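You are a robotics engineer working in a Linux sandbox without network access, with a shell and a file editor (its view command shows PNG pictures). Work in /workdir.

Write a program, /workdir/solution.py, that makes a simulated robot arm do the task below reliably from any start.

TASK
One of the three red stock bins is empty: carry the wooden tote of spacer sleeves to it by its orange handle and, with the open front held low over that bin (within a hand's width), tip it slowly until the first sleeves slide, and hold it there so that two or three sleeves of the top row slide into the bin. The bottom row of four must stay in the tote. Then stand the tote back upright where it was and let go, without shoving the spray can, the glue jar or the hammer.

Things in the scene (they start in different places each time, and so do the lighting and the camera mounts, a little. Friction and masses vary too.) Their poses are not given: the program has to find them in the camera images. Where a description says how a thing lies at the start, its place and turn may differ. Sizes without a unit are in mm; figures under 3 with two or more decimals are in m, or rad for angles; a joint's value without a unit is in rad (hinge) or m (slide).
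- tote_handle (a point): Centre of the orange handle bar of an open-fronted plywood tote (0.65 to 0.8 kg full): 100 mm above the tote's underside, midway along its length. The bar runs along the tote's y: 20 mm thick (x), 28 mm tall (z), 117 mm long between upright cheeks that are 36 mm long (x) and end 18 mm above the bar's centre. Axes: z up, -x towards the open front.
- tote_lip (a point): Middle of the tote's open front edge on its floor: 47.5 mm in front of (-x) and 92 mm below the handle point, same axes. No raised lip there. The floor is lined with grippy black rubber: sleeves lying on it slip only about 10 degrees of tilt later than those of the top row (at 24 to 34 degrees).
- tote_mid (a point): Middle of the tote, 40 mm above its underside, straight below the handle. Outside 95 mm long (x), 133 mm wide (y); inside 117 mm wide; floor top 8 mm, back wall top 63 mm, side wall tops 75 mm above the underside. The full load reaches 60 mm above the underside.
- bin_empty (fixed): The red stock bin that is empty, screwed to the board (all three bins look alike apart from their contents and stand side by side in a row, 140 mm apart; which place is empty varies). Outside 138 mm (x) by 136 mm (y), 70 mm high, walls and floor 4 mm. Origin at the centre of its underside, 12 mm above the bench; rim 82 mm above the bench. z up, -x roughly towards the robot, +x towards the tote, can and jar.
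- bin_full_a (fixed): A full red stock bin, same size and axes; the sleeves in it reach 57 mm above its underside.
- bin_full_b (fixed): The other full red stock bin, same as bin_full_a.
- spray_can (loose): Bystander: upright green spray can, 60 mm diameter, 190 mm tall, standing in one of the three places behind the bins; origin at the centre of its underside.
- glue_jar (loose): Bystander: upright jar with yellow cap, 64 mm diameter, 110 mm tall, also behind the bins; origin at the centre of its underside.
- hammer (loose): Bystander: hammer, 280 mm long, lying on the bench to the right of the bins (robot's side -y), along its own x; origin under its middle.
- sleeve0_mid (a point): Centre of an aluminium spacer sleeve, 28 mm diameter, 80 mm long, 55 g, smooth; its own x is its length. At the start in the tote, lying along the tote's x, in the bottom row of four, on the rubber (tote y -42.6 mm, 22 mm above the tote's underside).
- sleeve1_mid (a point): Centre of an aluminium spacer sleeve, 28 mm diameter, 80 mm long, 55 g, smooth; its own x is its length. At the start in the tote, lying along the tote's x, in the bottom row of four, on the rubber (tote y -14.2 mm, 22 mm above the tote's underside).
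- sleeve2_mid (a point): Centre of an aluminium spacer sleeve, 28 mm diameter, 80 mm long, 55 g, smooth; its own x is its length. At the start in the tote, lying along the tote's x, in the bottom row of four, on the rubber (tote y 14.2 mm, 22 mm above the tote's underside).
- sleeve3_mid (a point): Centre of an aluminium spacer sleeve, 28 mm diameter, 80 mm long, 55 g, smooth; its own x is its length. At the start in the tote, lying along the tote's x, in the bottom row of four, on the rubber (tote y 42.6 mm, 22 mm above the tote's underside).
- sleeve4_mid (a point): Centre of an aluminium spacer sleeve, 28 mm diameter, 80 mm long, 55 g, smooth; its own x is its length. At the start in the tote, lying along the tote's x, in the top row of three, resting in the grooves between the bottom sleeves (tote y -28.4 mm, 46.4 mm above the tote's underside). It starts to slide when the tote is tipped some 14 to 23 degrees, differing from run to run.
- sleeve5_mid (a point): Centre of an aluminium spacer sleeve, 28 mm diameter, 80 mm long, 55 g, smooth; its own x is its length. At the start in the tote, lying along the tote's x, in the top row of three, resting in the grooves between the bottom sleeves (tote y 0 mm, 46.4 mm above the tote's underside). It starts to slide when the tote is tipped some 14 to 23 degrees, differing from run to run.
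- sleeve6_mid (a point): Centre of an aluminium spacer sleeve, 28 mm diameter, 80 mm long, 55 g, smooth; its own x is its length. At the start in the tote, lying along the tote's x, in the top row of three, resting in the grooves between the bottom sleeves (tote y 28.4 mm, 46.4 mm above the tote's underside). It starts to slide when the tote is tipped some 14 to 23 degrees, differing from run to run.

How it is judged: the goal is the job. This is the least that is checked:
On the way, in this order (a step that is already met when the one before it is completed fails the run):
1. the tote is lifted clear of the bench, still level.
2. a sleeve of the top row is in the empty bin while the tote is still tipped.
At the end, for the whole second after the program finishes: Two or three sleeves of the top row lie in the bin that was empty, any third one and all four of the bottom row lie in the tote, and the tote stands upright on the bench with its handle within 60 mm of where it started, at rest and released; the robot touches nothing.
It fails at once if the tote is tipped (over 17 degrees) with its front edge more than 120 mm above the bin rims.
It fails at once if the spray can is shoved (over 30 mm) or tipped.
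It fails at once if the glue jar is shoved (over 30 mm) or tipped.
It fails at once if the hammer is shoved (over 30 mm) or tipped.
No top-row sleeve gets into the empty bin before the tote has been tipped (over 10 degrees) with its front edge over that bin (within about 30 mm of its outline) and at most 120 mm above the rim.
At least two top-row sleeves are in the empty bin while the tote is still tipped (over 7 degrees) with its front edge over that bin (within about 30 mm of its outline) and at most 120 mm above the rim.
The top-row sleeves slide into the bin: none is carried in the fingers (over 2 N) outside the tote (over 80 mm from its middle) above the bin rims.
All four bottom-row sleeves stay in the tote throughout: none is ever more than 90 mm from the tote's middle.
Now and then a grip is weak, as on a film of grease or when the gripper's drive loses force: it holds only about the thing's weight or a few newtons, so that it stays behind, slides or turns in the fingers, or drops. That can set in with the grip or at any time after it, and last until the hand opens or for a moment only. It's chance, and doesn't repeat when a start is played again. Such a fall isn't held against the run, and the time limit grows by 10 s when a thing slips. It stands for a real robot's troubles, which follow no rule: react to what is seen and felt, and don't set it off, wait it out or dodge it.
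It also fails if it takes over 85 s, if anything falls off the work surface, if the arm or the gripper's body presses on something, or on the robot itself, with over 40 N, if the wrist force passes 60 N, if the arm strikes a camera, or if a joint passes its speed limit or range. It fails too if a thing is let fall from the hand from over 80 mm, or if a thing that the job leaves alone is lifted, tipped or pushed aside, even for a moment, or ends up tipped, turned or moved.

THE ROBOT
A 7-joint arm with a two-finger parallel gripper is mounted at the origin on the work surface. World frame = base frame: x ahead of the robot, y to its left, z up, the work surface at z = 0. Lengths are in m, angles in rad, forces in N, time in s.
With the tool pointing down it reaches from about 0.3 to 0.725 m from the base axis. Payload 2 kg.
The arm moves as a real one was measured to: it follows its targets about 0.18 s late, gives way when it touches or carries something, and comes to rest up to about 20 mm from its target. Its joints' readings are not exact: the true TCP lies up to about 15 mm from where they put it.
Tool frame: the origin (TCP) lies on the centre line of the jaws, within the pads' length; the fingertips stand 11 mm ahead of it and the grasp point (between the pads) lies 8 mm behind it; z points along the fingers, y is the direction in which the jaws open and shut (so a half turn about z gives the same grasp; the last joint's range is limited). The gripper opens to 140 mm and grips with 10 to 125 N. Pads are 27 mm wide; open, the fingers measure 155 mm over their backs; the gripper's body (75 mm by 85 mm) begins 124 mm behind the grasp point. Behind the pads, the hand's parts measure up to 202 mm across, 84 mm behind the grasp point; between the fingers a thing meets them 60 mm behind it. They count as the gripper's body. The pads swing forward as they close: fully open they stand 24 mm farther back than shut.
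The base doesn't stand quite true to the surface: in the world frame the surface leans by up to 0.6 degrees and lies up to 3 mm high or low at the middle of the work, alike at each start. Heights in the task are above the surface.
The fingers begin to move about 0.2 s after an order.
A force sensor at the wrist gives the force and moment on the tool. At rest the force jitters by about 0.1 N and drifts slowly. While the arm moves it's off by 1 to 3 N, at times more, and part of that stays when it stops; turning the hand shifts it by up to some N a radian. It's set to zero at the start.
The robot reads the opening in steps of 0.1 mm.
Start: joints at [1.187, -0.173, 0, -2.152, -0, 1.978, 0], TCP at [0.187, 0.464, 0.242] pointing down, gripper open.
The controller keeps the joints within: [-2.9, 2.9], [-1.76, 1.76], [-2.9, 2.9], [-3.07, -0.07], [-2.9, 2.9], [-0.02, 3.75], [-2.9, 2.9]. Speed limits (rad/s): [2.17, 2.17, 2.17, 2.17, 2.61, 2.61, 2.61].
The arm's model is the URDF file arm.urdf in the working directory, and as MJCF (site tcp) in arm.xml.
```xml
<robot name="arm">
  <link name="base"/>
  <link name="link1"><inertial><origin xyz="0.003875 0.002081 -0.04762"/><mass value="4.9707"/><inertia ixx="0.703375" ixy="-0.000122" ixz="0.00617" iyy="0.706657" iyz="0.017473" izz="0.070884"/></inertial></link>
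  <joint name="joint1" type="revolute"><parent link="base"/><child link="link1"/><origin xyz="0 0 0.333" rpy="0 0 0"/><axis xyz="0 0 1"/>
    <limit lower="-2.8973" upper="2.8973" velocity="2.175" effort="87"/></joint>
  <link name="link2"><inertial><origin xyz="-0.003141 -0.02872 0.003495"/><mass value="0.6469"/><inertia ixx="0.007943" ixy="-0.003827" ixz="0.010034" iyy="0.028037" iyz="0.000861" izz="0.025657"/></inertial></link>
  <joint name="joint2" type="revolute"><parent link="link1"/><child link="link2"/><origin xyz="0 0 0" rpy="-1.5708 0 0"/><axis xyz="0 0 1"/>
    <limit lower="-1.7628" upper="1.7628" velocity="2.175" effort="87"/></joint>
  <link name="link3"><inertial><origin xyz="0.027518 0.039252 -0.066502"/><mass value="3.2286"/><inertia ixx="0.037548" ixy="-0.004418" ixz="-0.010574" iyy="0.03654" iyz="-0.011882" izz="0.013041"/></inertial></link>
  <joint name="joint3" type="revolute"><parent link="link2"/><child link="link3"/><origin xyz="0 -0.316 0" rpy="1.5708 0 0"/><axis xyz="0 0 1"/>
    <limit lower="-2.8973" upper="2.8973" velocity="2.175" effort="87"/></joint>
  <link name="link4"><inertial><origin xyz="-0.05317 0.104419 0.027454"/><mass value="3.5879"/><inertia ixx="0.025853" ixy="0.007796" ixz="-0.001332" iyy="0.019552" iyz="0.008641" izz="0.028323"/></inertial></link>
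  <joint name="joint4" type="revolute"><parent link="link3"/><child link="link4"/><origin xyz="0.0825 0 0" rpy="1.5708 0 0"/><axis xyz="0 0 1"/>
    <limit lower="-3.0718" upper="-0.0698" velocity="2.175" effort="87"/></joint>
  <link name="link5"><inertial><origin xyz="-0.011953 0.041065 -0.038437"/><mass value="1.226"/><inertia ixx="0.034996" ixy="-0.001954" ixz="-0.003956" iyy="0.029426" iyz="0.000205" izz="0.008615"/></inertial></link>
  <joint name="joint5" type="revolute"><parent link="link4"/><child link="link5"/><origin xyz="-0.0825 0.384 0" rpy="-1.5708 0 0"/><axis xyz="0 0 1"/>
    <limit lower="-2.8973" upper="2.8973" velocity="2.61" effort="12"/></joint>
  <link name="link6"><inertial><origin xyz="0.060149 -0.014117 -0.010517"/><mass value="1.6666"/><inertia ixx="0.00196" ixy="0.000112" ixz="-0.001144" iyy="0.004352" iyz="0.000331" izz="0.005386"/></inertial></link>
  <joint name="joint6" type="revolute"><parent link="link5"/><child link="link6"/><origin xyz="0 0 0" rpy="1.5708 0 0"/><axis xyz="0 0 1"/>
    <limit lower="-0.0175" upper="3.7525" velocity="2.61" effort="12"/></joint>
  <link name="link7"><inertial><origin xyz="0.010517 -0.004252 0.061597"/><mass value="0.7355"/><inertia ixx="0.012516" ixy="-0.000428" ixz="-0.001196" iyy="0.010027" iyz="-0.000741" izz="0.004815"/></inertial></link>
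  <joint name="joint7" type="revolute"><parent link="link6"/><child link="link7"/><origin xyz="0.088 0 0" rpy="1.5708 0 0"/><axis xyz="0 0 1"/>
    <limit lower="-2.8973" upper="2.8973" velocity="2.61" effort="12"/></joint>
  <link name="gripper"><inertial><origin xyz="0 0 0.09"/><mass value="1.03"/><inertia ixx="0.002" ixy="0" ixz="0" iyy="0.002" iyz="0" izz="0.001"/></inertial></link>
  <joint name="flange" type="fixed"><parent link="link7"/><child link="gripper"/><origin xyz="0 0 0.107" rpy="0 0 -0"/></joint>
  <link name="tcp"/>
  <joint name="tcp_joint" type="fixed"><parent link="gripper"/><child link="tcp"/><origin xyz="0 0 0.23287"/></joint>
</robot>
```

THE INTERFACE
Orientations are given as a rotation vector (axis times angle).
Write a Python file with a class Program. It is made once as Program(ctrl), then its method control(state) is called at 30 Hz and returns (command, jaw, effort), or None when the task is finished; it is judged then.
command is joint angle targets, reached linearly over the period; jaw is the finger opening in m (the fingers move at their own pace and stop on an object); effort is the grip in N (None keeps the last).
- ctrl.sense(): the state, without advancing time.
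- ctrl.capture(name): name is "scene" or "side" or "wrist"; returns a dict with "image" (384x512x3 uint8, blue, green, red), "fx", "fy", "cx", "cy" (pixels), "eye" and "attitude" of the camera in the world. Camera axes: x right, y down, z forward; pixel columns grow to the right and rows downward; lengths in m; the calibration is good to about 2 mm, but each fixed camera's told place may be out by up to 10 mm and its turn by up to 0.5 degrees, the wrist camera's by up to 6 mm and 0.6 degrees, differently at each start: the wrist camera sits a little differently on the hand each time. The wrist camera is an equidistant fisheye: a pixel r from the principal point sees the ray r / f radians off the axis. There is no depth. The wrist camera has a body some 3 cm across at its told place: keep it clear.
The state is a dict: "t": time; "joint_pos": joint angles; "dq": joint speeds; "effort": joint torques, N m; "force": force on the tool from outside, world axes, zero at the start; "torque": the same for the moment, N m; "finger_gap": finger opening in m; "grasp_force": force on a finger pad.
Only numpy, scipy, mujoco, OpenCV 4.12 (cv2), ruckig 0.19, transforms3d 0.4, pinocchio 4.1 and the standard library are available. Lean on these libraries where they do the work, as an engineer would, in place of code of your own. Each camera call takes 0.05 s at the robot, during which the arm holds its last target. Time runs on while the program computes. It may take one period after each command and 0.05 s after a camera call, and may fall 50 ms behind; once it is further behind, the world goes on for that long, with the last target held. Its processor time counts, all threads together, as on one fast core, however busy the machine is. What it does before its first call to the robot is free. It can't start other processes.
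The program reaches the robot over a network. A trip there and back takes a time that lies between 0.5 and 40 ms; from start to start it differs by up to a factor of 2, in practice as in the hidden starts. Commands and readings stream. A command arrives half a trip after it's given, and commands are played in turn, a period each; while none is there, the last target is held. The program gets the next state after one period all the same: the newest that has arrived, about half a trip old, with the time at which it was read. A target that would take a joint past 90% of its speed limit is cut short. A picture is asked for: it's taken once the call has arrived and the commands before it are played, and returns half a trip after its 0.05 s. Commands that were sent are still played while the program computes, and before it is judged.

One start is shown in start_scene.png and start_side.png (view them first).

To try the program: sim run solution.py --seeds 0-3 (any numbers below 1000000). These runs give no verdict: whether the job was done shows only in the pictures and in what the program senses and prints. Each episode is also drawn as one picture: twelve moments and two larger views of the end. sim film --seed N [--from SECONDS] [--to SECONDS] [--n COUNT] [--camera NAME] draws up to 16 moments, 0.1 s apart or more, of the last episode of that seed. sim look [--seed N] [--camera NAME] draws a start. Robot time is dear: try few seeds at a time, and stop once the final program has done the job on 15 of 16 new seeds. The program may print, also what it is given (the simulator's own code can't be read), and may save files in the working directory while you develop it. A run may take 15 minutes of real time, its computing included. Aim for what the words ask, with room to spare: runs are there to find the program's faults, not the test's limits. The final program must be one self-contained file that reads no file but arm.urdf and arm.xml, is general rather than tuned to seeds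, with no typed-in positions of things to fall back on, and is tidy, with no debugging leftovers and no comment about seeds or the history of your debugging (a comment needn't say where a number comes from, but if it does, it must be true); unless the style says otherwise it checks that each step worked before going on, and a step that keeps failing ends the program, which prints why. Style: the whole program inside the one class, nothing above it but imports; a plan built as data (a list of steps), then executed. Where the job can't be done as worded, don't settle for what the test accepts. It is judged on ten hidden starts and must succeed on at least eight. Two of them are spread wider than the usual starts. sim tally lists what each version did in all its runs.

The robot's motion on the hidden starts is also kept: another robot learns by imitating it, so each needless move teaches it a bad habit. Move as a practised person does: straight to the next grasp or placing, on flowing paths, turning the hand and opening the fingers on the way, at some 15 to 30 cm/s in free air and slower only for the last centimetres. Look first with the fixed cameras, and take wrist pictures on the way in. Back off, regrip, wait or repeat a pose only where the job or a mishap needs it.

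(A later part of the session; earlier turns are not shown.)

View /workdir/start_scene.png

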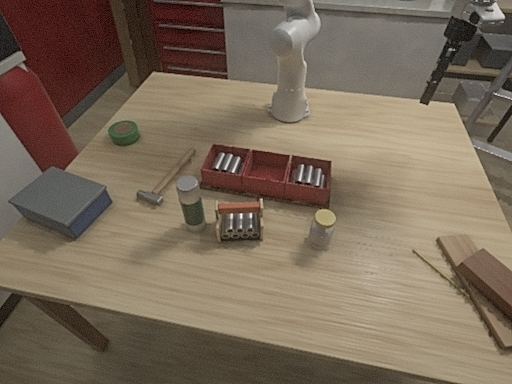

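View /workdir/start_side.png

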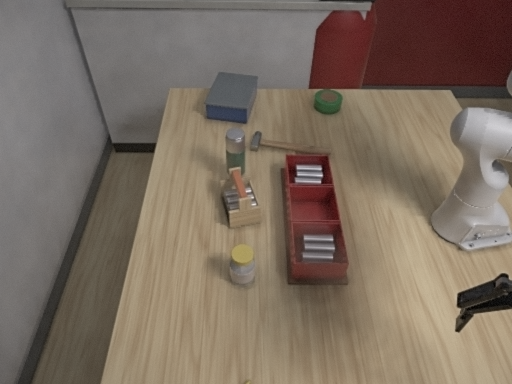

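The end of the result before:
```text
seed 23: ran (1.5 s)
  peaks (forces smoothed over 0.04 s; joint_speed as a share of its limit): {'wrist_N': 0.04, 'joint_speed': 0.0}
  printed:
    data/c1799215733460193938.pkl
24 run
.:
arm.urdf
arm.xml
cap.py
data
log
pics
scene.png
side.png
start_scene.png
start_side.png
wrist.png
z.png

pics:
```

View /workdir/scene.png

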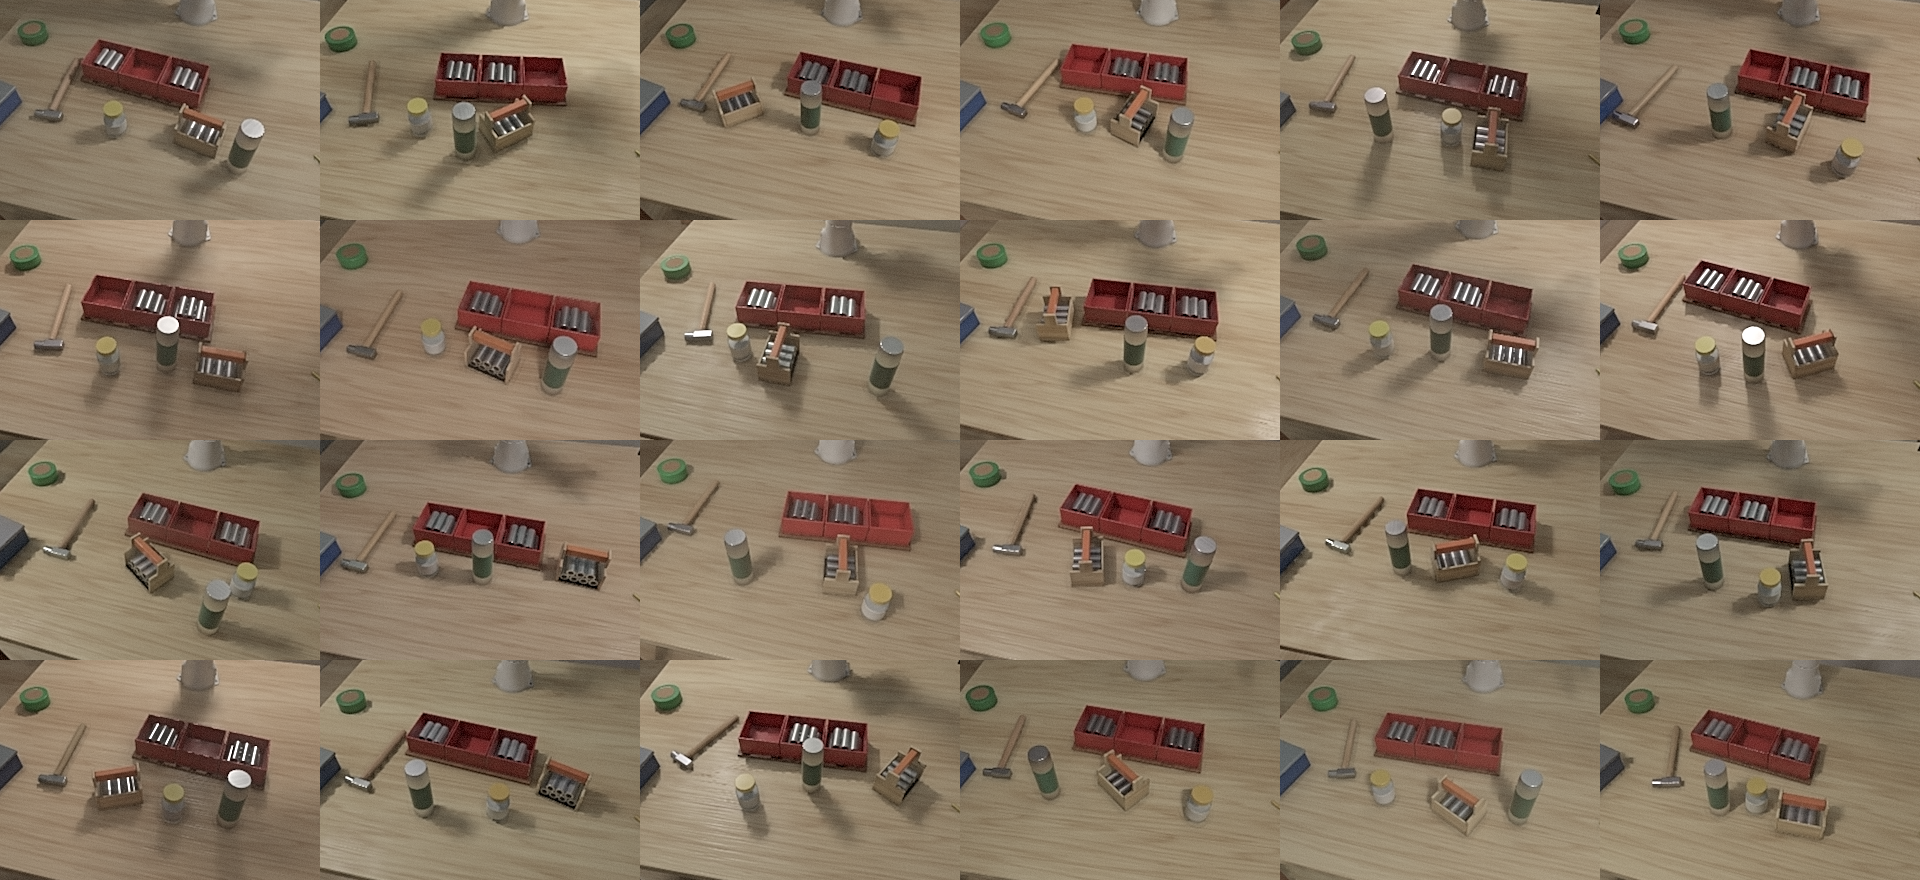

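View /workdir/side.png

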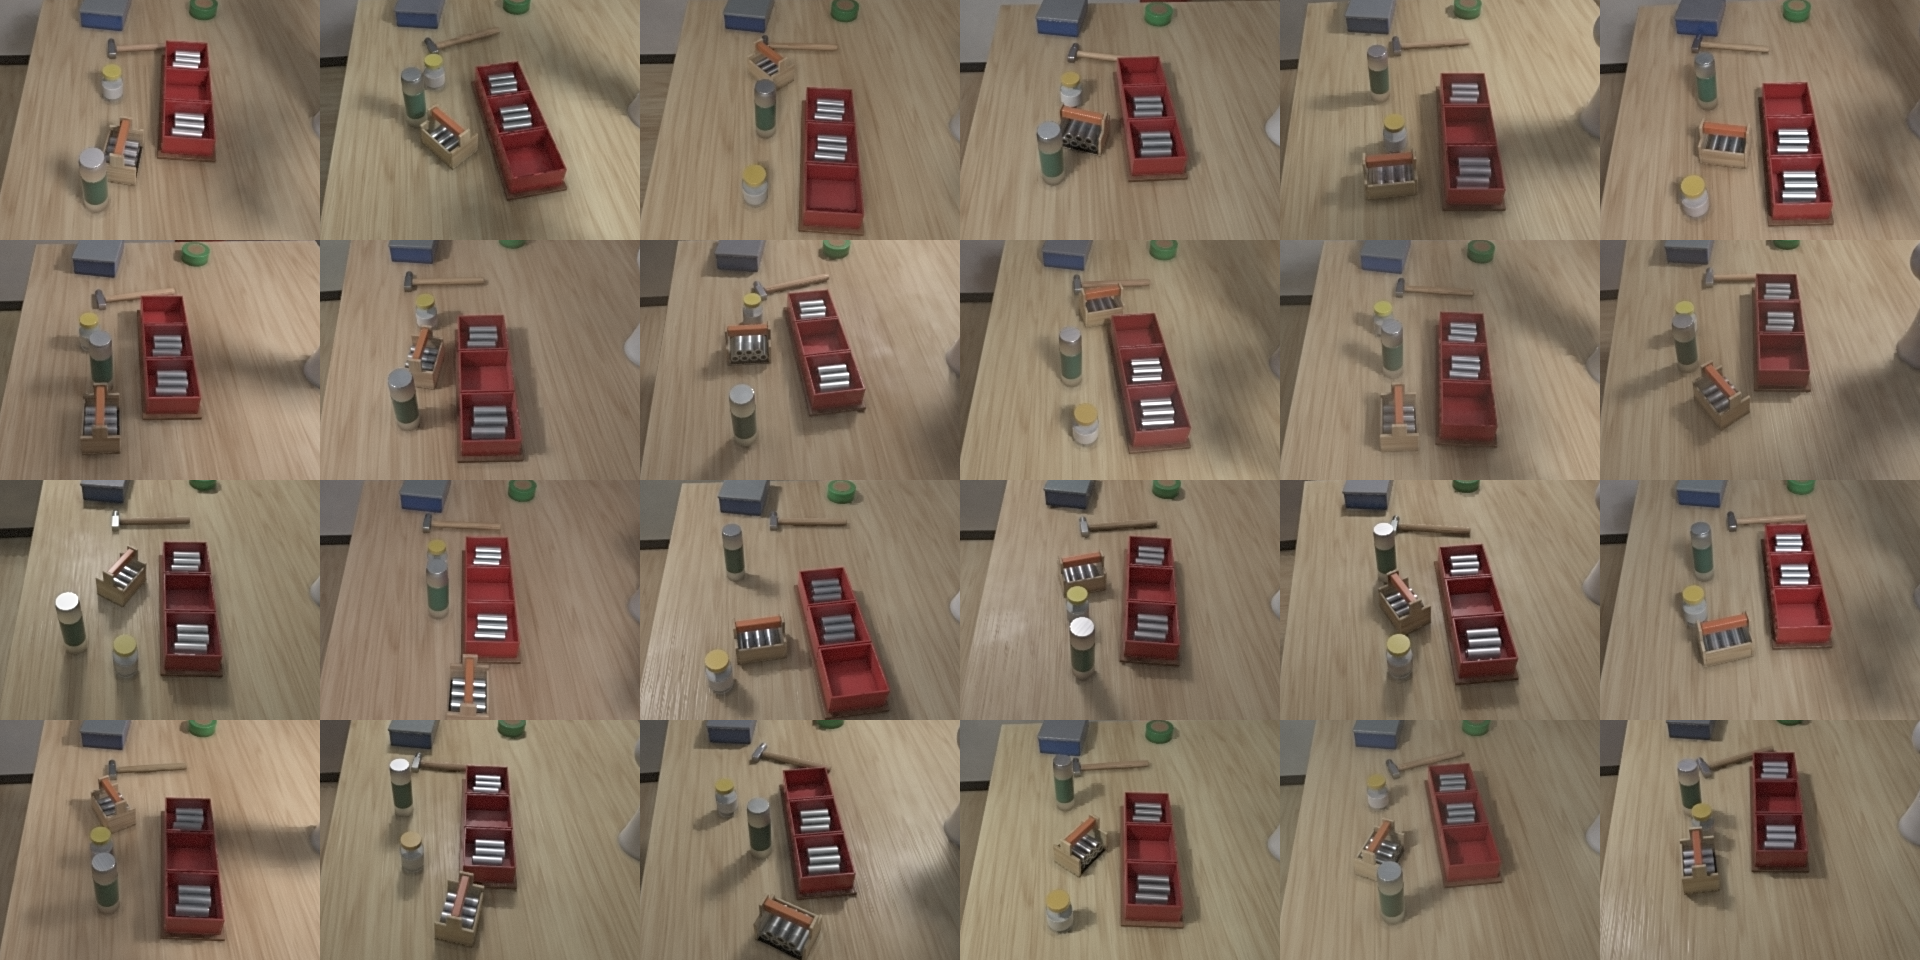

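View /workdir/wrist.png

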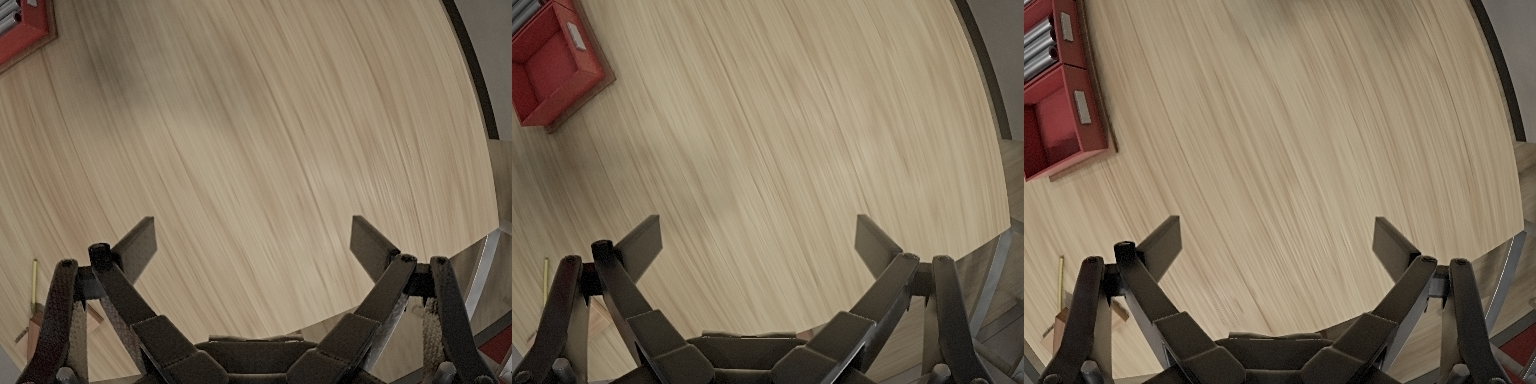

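```bash
cd /workdir; cat > col.py <<'E'
import pickle,cv2,numpy as np
D=[pickle.load(open(f'data/s{i}.pkl','rb')) for i in range(24)]
rows=[]
for i in (14,12,7,18,20,9):
    r=[]
    for n,sl in (('scene',np.s_[120:290,130:400]),('side',np.s_[130:330,170:400])):
        im=D[i][n]['image']; b=cv2.GaussianBlur(im,(0,0),0.8).astype(np.float32)
        B,G,R=cv2.split(b+1)
        u=np.log(R/G); v=np.log(G/B)
        H=np.zeros((300,300),np.float32)
        np.add.at(H,(np.clip(299-(v[sl]+.3)*200,0,299).astype(int),np.clip((u[sl]+.3)*180,0,299).astype(int)),1)
        C=np.zeros((300,300,3),np.uint8); C[np.clip(299-(v[sl]+.3)*200,0,299).astype(int),np.clip((u[sl]+.3)*180,0,299).astype(int)]=np.clip(b[sl]*1.4,0,255)
        for k in (0,.25,.5,.75,1): C[::4,int((k+.3)*180)]=255; C[int(299-(k+.3)*200),::4]=255
        r+= [cv2.resize(im[sl],(450,300),interpolation=cv2.INTER_CUBIC),C]
    rows.append(np.hstack(r))
cv2.imwrite('z.png',np.vstack(rows))
from scipy.spatial.transform import Rotation as Ro
import mujoco
m=mujoco.MjModel.from_xml_path('arm.xml');d=mujoco.MjData(m);d.qpos[:]=D[0]['st']['joint_pos'];mujoco.mj_kinematics(m,d)
R=d.site_xmat[0].reshape(3,3);p=d.site_xpos[0];w=D[0]['wrist'];print(R,p,R.T@(w['eye']-p),R.T@Ro.from_rotvec(w['attitude']).as_matrix())
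E
python col.py
```

View /workdir/z.png

```text
[[ 3.74445194e-01  9.27248690e-01 -8.14739570e-04]
 [ 9.27246528e-01 -3.74446081e-01 -2.00238028e-03]
 [-2.16178053e-03 -5.68276297e-06 -9.99997663e-01]] [0.18707267 0.46327283 0.24115506] [-0.07501578 -0.00077275 -0.21251813] [[-1.59725689e-03  9.75474195e-01  2.20108027e-01]
 [-9.99998621e-01 -1.65805879e-03  9.14954099e-05]
 [ 4.54203461e-04 -2.20107578e-01  9.75475498e-01]]
```

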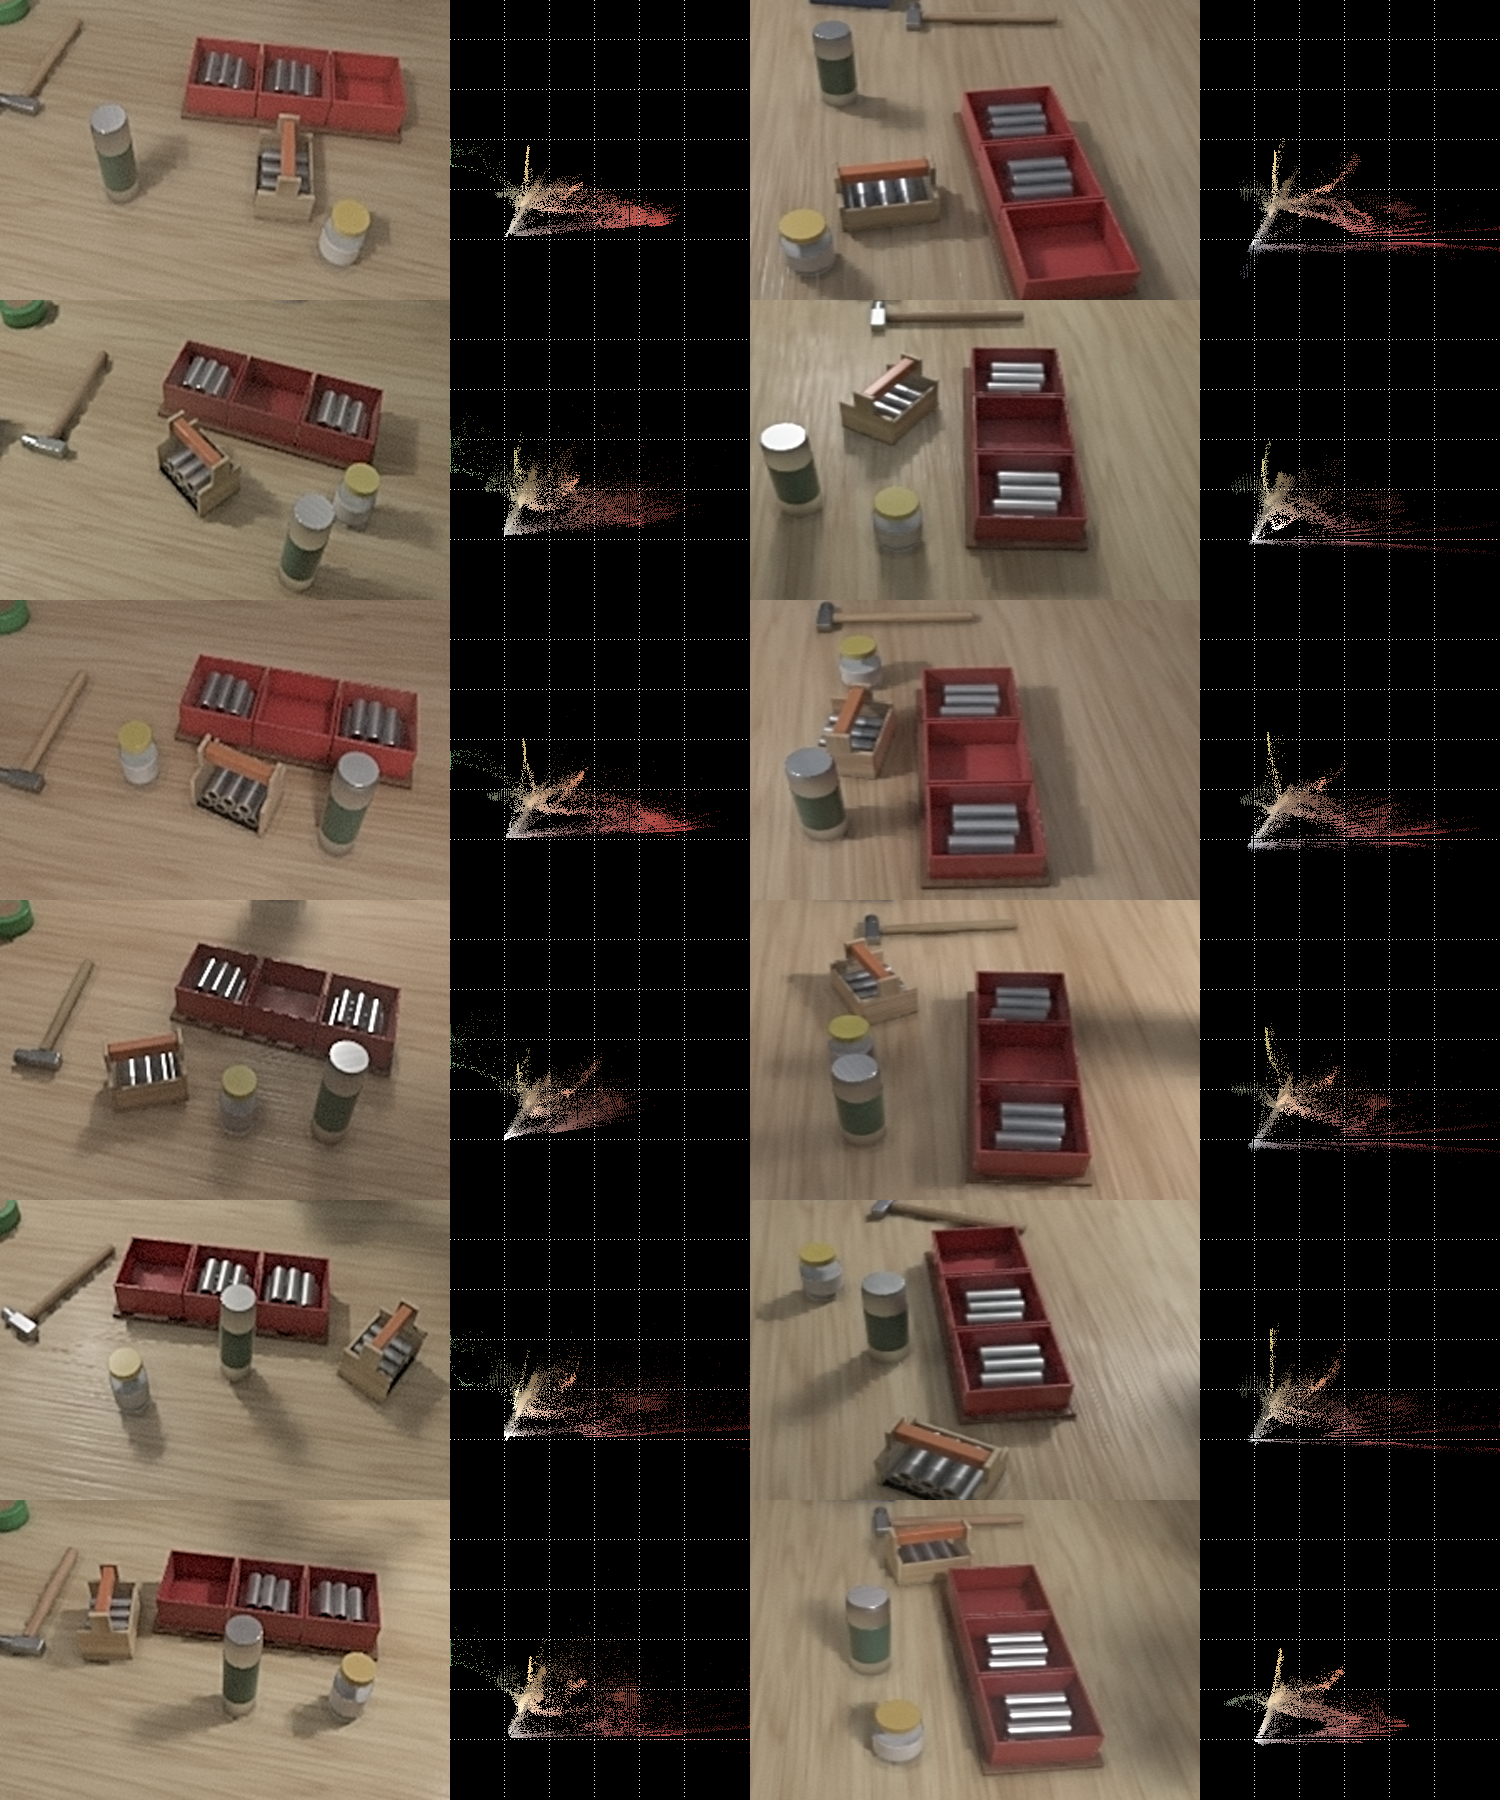

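```bash
cd /workdir; cat > vis.py <<'E'
import cv2
import numpy as np
from scipy.optimize import least_squares
from scipy.spatial.transform import Rotation


class Program:
    BAR = np.array([0.020, 0.117, 0.028])
    ROW = np.array([0.138, 0.416, 0.070])
    HANDLE_Z = 0.100
    RIM_Z = 0.082
    CELL = 0.004
    GRID = np.stack(np.meshgrid(np.arange(0.2, 0.92, CELL), np.arange(-0.56, 0.56, CELL), indexing="ij"), -1)

    @staticmethod
    def turn(yaw):
        c, s = np.cos(yaw), np.sin(yaw)
        return np.array([[c, -s, 0.0], [s, c, 0.0], [0.0, 0.0, 1.0]])

    @staticmethod
    def ramp(x, low, high):
        return np.clip((x - low) / (high - low), 0.0, 1.0)

    def develop(self, view, name):
        view["R"] = Rotation.from_rotvec(view["attitude"]).as_matrix()
        view["fisheye"] = name == "wrist"
        b, g, r = cv2.split(cv2.GaussianBlur(view["image"].astype(np.float32), (0, 0), 0.8) + 4.0)
        u, v = cv2.log(r / g), cv2.log(g / b)
        us, vs = u[::6, ::6], v[::6, ::6]
        bench = (us > 0.02) & (us < 0.3) & (vs > 0.12) & (vs < 0.4)
        u0, v0 = np.median(us[bench]), np.median(vs[bench])
        self.dbg=(u0,v0)
        u, v = u - (u0 - 0.14), v - (v0 - 0.23)
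        view["red"] = self.ramp(u - v, 0.05, 0.25) * self.ramp(v - 0.35 * u, 0.10, 0.02)
        view["orange"] = self.ramp(u - 0.4 * v, 0.10, 0.24) * self.ramp(v - 0.35 * u, 0.03, 0.10)
        view["yellow"] = self.ramp(v - u, 0.15, 0.27) * self.ramp(u, -0.02, 0.04)
        view["green"] = self.ramp(u, 0.02, -0.06)
        view["grey"] = self.ramp(np.hypot(u, v), 0.22, 0.12)
        return view

    @staticmethod
    def project(view, points):
        c = (points - view["eye"]) @ view["R"]
        if view["fisheye"]:
            r = np.hypot(c[..., 0], c[..., 1]) + 1e-9
            scale = np.arctan2(r, c[..., 2]) / r
        else:
            scale = 1.0 / c[..., 2]
        return c[..., :2] * scale[..., None] * (view["fx"], view["fy"]) + (view["cx"], view["cy"])

    @staticmethod
    def sample(image, pixels):
        px = np.atleast_3d(pixels.astype(np.float32)) if pixels.ndim == 3 else pixels.astype(np.float32)[None]
        return cv2.remap(image, px, None, cv2.INTER_LINEAR).reshape(pixels.shape[:-1])

    def from_above(self, view, colour, z):
        points = np.dstack([self.GRID, np.full(self.GRID.shape[:2], z)])
        return self.sample(view[colour], self.project(view, points))

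    def match(self, plan, size, yaw, margin):
        """Mean of a plan view inside a rectangle less that in a band round it, at every place."""
        n = int((np.hypot(*size) / 2 + 1.5 * margin) / self.CELL) + 1
        cells = np.stack(np.mgrid[-n:n + 1, -n:n + 1], -1) * self.CELL
        beyond = (np.abs(cells @ self.turn(yaw)[:2, :2]) - np.divide(size, 2)).max(-1)
        inside = self.ramp(beyond, self.CELL / 2, -self.CELL / 2)
        band = self.ramp(beyond - margin, self.CELL / 2, -self.CELL / 2) - inside
        kernel = inside / inside.sum() - band / band.sum()
        return cv2.filter2D(plan, -1, kernel.astype(np.float32), borderType=cv2.BORDER_CONSTANT)

    def best_place(self, scores, yaws, z):
        k, i, j = np.unravel_index(np.argmax(scores), np.shape(scores))
        return np.array([*self.GRID[i, j], z, yaws[k]]), scores[k][i, j]

    def fit_box(self, view, colour, size, pose, reaches, free_height=False, ends=True):
        """Fits an upright box's outline to a colour's boundary. Returns its pose and the share of outline that agrees."""
        pose = np.array(pose, float)
        free = [0, 1, 2, 3] if free_height else [0, 1, 3]
        for reach in reaches:
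            eye = (view["eye"] - pose[:3]) @ self.turn(pose[3])
            faces = [(2, 1), (0, 1), (0, -1)] + ([(1, 1), (1, -1)] if ends else [])
            seen = [(a, s) for a, s in faces if s * eye[a] > size[a] / 2]
            points, along, inward = [], [], []
            for a, s in seen:
                for b, t in ((b, t) for b in range(3) for t in (-1, 1) if b != a and (b, t) not in seen):
                    c = 3 - a - b
                    e = np.eye(3)
                    for f in np.linspace(-0.4, 0.4, 6 + int(size[c] / 0.02)):
                        points.append((s * e[a] + t * e[b]) * size / 2 + f * e[c] * size)
                        along.append(e[c])
                        inward.append(-t * e[b])
            points = np.array(points)
            def image(p, local=points):
                return self.project(view, local @ self.turn(p[3]).T + p[:3])
            px = image(pose)
            tangent = image(pose, points + 1e-3 * np.array(along)) - px
            normal = tangent[:, ::-1] * (1, -1) / np.linalg.norm(tangent, axis=1, keepdims=True)
            normal *= -np.sign(((image(pose, points + 1e-3 * np.array(inward)) - px) * normal).sum(1))[:, None]
            steps = np.arange(-reach - 3, reach + 3.1, 0.5)
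            profile = self.sample(view[colour], px[:, None] + steps[:, None] * normal[:, None])
            kernel = np.array([[1, 1, 1, 1, 1, 1, 0, -1, -1, -1, -1, -1, -1]], np.float32) / 6
            edge = cv2.filter2D(profile, -1, kernel)[:, 6:-6]
            found = px + steps[6:-6][edge.argmax(1), None] * normal
            good = (edge.max(1) > 0.25) & np.all((found > 5) & (found < (506, 378)), 1)
            if good.sum() < 10:
                return pose, 0.0
            def misfit(x):
                p = pose.copy()
                p[free] = x
                return ((image(p) - found) * normal).sum(1)[good]
            fit = least_squares(misfit, pose[free], loss="soft_l1" if reach > 4 else "cauchy", f_scale=0.8, x_scale="jac", max_nfev=12)
            pose[free] = fit.x
        self.dbg2=(found[good],image(pose))
        return pose, np.sum(np.abs(fit.fun) < 1.5) / len(points)

    def find_row(self, views):
        plan = sum(self.from_above(v, "red", 0.055) for v in views) / len(views)
        yaws = np.radians(np.arange(-48, 49, 6))
        guess, _ = self.best_place([self.match(plan, self.ROW[:2] + 0.03, a, 0.04) for a in yaws], yaws, self.RIM_Z - self.ROW[2] / 2)
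        fits = [self.fit_box(v, "red", self.ROW, guess, (12, 7, 3)) for v in views]
        self.rowfits=fits
        row = np.average([f[0] for f in fits], axis=0, weights=[f[1] ** 2 + 1e-6 for f in fits])
        patch = np.array([(x, y, 0.02) for x in np.linspace(-0.035, 0.035, 9) for y in np.linspace(-0.035, 0.035, 9)])
        filled = [np.mean([1 - self.sample(v["red"], self.project(v, (patch + (0, y, 0)) @ self.turn(p[3]).T + p[:3])).mean() for v, (p, _) in zip(views, fits)]) for y in (-0.14, 0, 0.14)]
        return row, filled

    def find_handle(self, views):
        orange = [self.from_above(v, "orange", self.HANDLE_Z + 0.004) for v in views]
        grey = sum(self.from_above(v, "grey", 0.055) for v in views) / len(views)
        yaws = np.radians(np.arange(0, 180, 10))
        load = 0.5 * self.ramp(cv2.blur(grey, (21, 21)), 0.0, 0.3)
        scores = [np.array([self.match(o, (0.028, 0.117), a, 0.016) for a in yaws]) for o in orange]
        loose = [np.array([cv2.dilate(s, np.ones((5, 5))) for s in per]) for per in scores]
        total = sum(0.8*l+0.2*s for l,s in zip(loose,scores)) / len(views) + load
        guess, score = self.best_place(total, yaws, self.HANDLE_Z)
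        fits = [self.fit_box(v, "orange", self.BAR, guess, (7, 4, 2), ends=False) for v in views]
        return guess, score, fits

    def find_round(self, views, colour, z, allowed):
        plan = sum(self.from_above(v, colour, z) for v in views) / len(views)
        return self.best_place([cv2.GaussianBlur(plan, (0, 0), 0.02 / self.CELL) * allowed], [0], z)
E
cat > tv.py <<'E'
import pickle,cv2,numpy as np,time
from vis import Program
np.set_printoptions(precision=3,suppress=True,linewidth=200)
P=Program();ims=[];ms=[]
for i in range(24):
    d=pickle.load(open(f'data/s{i}.pkl','rb'));t=time.process_time()
    V=[P.develop(d[n],n) for n in('scene','side')]
    row,f=P.find_row(V);g,s,fits=P.find_handle(V)
    al=((P.GRID-row[:2])@P.turn(row[3])[:2,0]>0.05)
    can,cs=P.find_round(V,'green',.085,al);jar,js=P.find_round(V,'yellow',.105,al)
    print(i,'row',row,(P.rowfits[0][0]-P.rowfits[1][0])[[0,1,3]],np.array([x[1] for x in P.rowfits]),np.array(f),'\n   tote',g,round(s,2),(fits[0][0]-g)[[0,1,3]],(fits[1][0]-g)[[0,1,3]],np.array([x[1] for x in fits]),'can',can[:2],round(cs,2),'jar',jar[:2],round(js,2),'d',np.array([np.linalg.norm((can-g)[:2]),np.linalg.norm((jar-g)[:2])]),round(time.process_time()-t,2))
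    for k,v in enumerate(V):
        im=v['image'].copy()
        m=np.clip(v['red'][...,None]*[0,0,255]+v['orange'][...,None]*[255,255,0]+v['yellow'][...,None]*[0,255,255]+v['green'][...,None]*[0,255,0]+v['grey'][...,None]*[90,90,90],0,255).astype(np.uint8)
        for p in (can[:3],jar[:3],g[:3]): cv2.circle(m,tuple(P.project(v,p).round().astype(int)),2,(255,0,255),-1)
        ms.append(m[np.s_[90:310,100:420] if k==0 else np.s_[120:340,120:440]])
cv2.imwrite('z.png',np.vstack([np.hstack(ms[r*6:r*6+6]) for r in range(8)]))
E
python tv.py
```

View /workdir/z.png

```text
0 row [ 0.425 -0.116  0.047 -0.113] [-0.018 -0.007 -0.01 ] [0.979 0.989] [0.869 0.    0.897] 
   tote [0.628 0.096 0.1   2.967] 1.22 [-0.009  0.005 -0.085] [ 0.006  0.006 -0.054] [0.84 0.78] can [ 0.716 -0.472] 0.69 jar [ 0.652 -0.156] 0.71 d [0.575 0.253] 0.78
1 row [0.429 0.019 0.047 0.113] [0.01  0.    0.028] [0.904 0.957] [0.847 0.872 0.   ] 
   tote [0.616 0.056 0.1   0.698] 1.15 [ 0.002  0.003 -0.06 ] [-0.001 -0.001 -0.05 ] [0.84 0.84] can [ 0.716 -0.46 ] 0.78 jar [ 0.648 -0.196] 0.75 d [0.526 0.254] 0.73
2 row [ 0.459  0.106  0.047 -0.099] [-0.021 -0.002 -0.004] [0.787 0.989] [0.775 0.796 0.   ] 
   tote [ 0.62  -0.24   0.1    0.698] 1.12 [-0.009 -0.003 -0.002] [ 0.004 -0.002 -0.066] [1.   0.92] can [ 0.724 -0.456] 0.79 jar [0.664 0.216] 0.66 d [0.24  0.458] 0.7
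3 row [ 0.424 -0.066  0.047  0.02 ] [0.005 0.003 0.008] [0.947 0.936] [0.    0.81  0.812] 
   tote [0.612 0.004 0.1   1.222] 1.12 [-0.003  0.001 -0.088] [ 0.006 -0.006  0.04 ] [0.68 1.  ] can [ 0.72  -0.472] 0.87 jar [ 0.648 -0.148] 0.68 d [0.488 0.156] 0.66
4 row [ 0.422  0.033  0.047 -0.105] [-0.016  0.001  0.005] [0.84  0.734] [0.799 0.006 0.686] 
   tote [0.644 0.144 0.1   1.571] 1.02 [-0.003  0.006 -0.094] [ 0.01  -0.001  0.037] [0.722 0.9  ] can [ 0.412 -0.56 ] 0.35 jar [0.636 0.028] 0.35 d [0.741 0.116] 0.75
5 row [ 0.435  0.07   0.047 -0.048] [-0.008 -0.005  0.002] [0.872 1.   ] [0.    0.916 0.945] 
   tote [0.612 0.052 0.1   1.396] 1.15 [ 0.    -0.    -0.223] [ 0.007  0.001 -0.042] [0.48 1.  ] can [ 0.724 -0.476] 0.81 jar [0.7   0.224] 0.68 d [0.54  0.193] 0.74
6 row [ 0.481 -0.08   0.047 -0.041] [ 0.002 -0.002 -0.02 ] [0.745 1.   ] [0.    0.936 0.93 ] 
   tote [0.676 0.16  0.1   0.   ] 1.25 [-0.003  0.005 -0.034] [-0.001  0.003 -0.076] [0.84 0.7 ] can [ 0.684 -0.56 ] 0.41 jar [ 0.712 -0.152] 0.73 d [0.72  0.314] 0.74
7 row [ 0.499  0.088  0.047 -0.065] [-0.011  0.005 -0.009] [0.936 0.734] [0.885 0.    0.916] 
   tote [0.672 0.    0.1   2.793] 1.14 [-0.01   0.004  0.011] [0.004 0.003 0.027] [0.8  0.72] can [ 0.712 -0.468] 0.81 jar [ 0.652 -0.176] 0.72 d [0.47  0.177] 0.74
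8 row [ 0.451 -0.079  0.047  0.056] [0.015 0.014 0.012] [0.787 0.915] [0.987 0.    0.956] 
   tote [ 0.664 -0.096  0.1    1.571] 1.08 [ 0.008  0.003 -0.125] [-0.    -0.015 -0.001] [0.46 0.88] can [0.688 0.112] 0.05 jar [ 0.648 -0.232] 0.43 d [0.209 0.137] 0.73
9 row [0.461 0.053 0.047 0.065] [-0.011 -0.008  0.023] [0.745 0.691] [0.    0.838 0.882] 
   tote [ 0.568 -0.24   0.1    1.745] 1.0 [-0.004 -0.005 -0.045] [0.009 0.013 0.078] [0.74 0.98] can [ 0.712 -0.444] 0.55 jar [0.632 0.224] 0.5 d [0.25  0.468] 0.61
10 row [ 0.458  0.031  0.047 -0.091] [-0.003  0.001 -0.008] [0.553 0.968] [0.921 0.924 0.   ] 
   tote [0.652 0.188 0.1   0.   ] 1.16 [-0.008  0.002 -0.008] [-0.002  0.     0.021] [0.8  0.76] can [ 0.712 -0.452] 0.47 jar [ 0.692 -0.176] 0.75 d [0.643 0.366] 0.68
11 row [ 0.422 -0.125  0.047 -0.116] [-0.017  0.006  0.016] [0.926 0.777] [0.947 0.946 0.   ] 
   tote [0.624 0.124 0.1   0.524] 1.21 [-0.013  0.    -0.027] [ 0.006 -0.005  0.054] [1.   0.86] can [ 0.424 -0.56 ] 0.36 jar [ 0.712 -0.164] 0.67 d [0.713 0.301] 0.67
12 row [ 0.454  0.027  0.047 -0.083] [-0.001  0.005 -0.055] [0.553 1.   ] [0.855 0.    0.908] 
   tote [ 0.636 -0.076  0.1    2.618] 1.04 [ 0.005  0.003 -0.042] [ 0.005 -0.004 -0.102] [0.8  0.54] can [ 0.732 -0.46 ] 0.34 jar [0.64  0.212] 0.65 d [0.396 0.288] 0.69
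13 row [ 0.485 -0.053  0.047 -0.06 ] [-0.001  0.008 -0.014] [0.862 0.968] [0.909 0.114 0.911] 
   tote [0.568 0.276 0.1   0.   ] 1.13 [-0.002  0.007 -0.099] [-0.002 -0.003 -0.097] [0.96 0.68] can [ 0.712 -0.476] 0.9 jar [ 0.64  -0.192] 0.73 d [0.766 0.474] 0.71
14 row [0.432 0.089 0.047 0.094] [-0.01   0.01   0.015] [0.957 0.968] [0.821 0.781 0.   ] 
   tote [0.636 0.096 0.1   1.571] 1.18 [-0.003  0.006  0.15 ] [ 0.012 -0.005  0.113] [0.66 0.98] can [ 0.688 -0.452] 0.32 jar [0.744 0.204] 0.63 d [0.55  0.153] 0.74
15 row [ 0.438 -0.03   0.047 -0.109] [ 0.004 -0.     0.005] [0.957 1.   ] [0.798 0.    0.811] 
   tote [ 0.632 -0.116  0.1    1.745] 1.17 [ 0.007  0.002 -0.04 ] [0.004 0.003 0.045] [0.62 0.94] can [ 0.676 -0.56 ] 0.64 jar [0.652 0.024] 0.76 d [0.446 0.141] 0.61
16 row [ 0.43   0.029  0.047 -0.039] [0.    0.02  0.007] [0.883 0.957] [0.852 0.    0.85 ] 
   tote [0.628 0.004 0.1   0.349] 0.9 [-0.011  0.007  0.042] [-0.011 -0.017  0.209] [0.84 0.46] can [ 0.728 -0.448] 0.57 jar [0.648 0.18 ] 0.65 d [0.463 0.177] 0.62
17 row [ 0.421 -0.081  0.047 -0.022] [0.008 0.007 0.007] [0.894 0.872] [0.932 0.936 0.   ] 
   tote [0.628 0.12  0.1   1.745] 1.2 [0.006 0.003 0.075] [ 0.001 -0.009 -0.011] [0.58 0.98] can [ 0.716 -0.472] 0.85 jar [0.712 0.016] 0.7 d [0.599 0.134] 0.69
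18 row [ 0.455  0.077  0.047 -0.122] [ 0.006 -0.007 -0.042] [0.436 0.798] [0.906 0.047 0.918] 
   tote [ 0.672 -0.148  0.1    0.349] 1.25 [-0.006  0.001  0.09 ] [-0.008  0.006  0.098] [0.64 0.8 ] can [ 0.684 -0.56 ] 0.59 jar [0.7   0.024] 0.7 d [0.412 0.174] 0.72
19 row [ 0.465 -0.085  0.047 -0.102] [-0.028  0.004 -0.001] [0.915 0.947] [0.89  0.    0.883] 
   tote [0.564 0.22  0.1   2.793] 0.86 [-0.005  0.006  0.08 ] [ 0.013  0.002 -0.121] [0.98 0.28] can [ 0.728 -0.46 ] 0.48 jar [0.684 0.044] 0.3 d [0.699 0.213] 0.75
20 row [ 0.465 -0.04   0.047  0.002] [-0.009  0.001  0.004] [0.851 0.894] [0.    0.959 0.942] 
   tote [0.572 0.272 0.1   1.047] 1.26 [-0.006  0.001 -0.114] [ 0.006 -0.005 -0.059] [0.72 0.98] can [0.632 0.016] 0.25 jar [ 0.724 -0.168] 0.41 d [0.263 0.466] 0.72
21 row [ 0.434  0.021  0.047 -0.099] [-0.    -0.002  0.016] [0.979 0.989] [0.63  0.    0.675] 
   tote [ 0.624 -0.012  0.1    2.443] 1.22 [ 0.004  0.    -0.027] [ 0.002  0.006 -0.   ] [0.9  0.86] can [ 0.708 -0.464] 0.66 jar [0.688 0.216] 0.61 d [0.46  0.237] 0.71
22 row [ 0.439 -0.087  0.047  0.036] [-0.005  0.009  0.007] [0.989 0.968] [0.839 0.849 0.   ] 
   tote [0.68  0.028 0.1   2.618] 1.24 [-0.002  0.007  0.016] [0.007 0.    0.032] [0.86 0.66] can [ 0.712 -0.464] 0.62 jar [ 0.688 -0.2  ] 0.65 d [0.493 0.228] 0.6
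23 row [ 0.431 -0.101  0.047 -0.087] [-0.005  0.014 -0.001] [0.979 0.989] [0.731 0.    0.727] 
   tote [0.672 0.092 0.1   0.   ] 1.18 [-0.003  0.009  0.04 ] [ 0.002 -0.001 -0.029] [0.94 0.6 ] can [ 0.696 -0.132] 0.49 jar [ 0.66  -0.036] 0.67 d [0.225 0.129] 0.57
```

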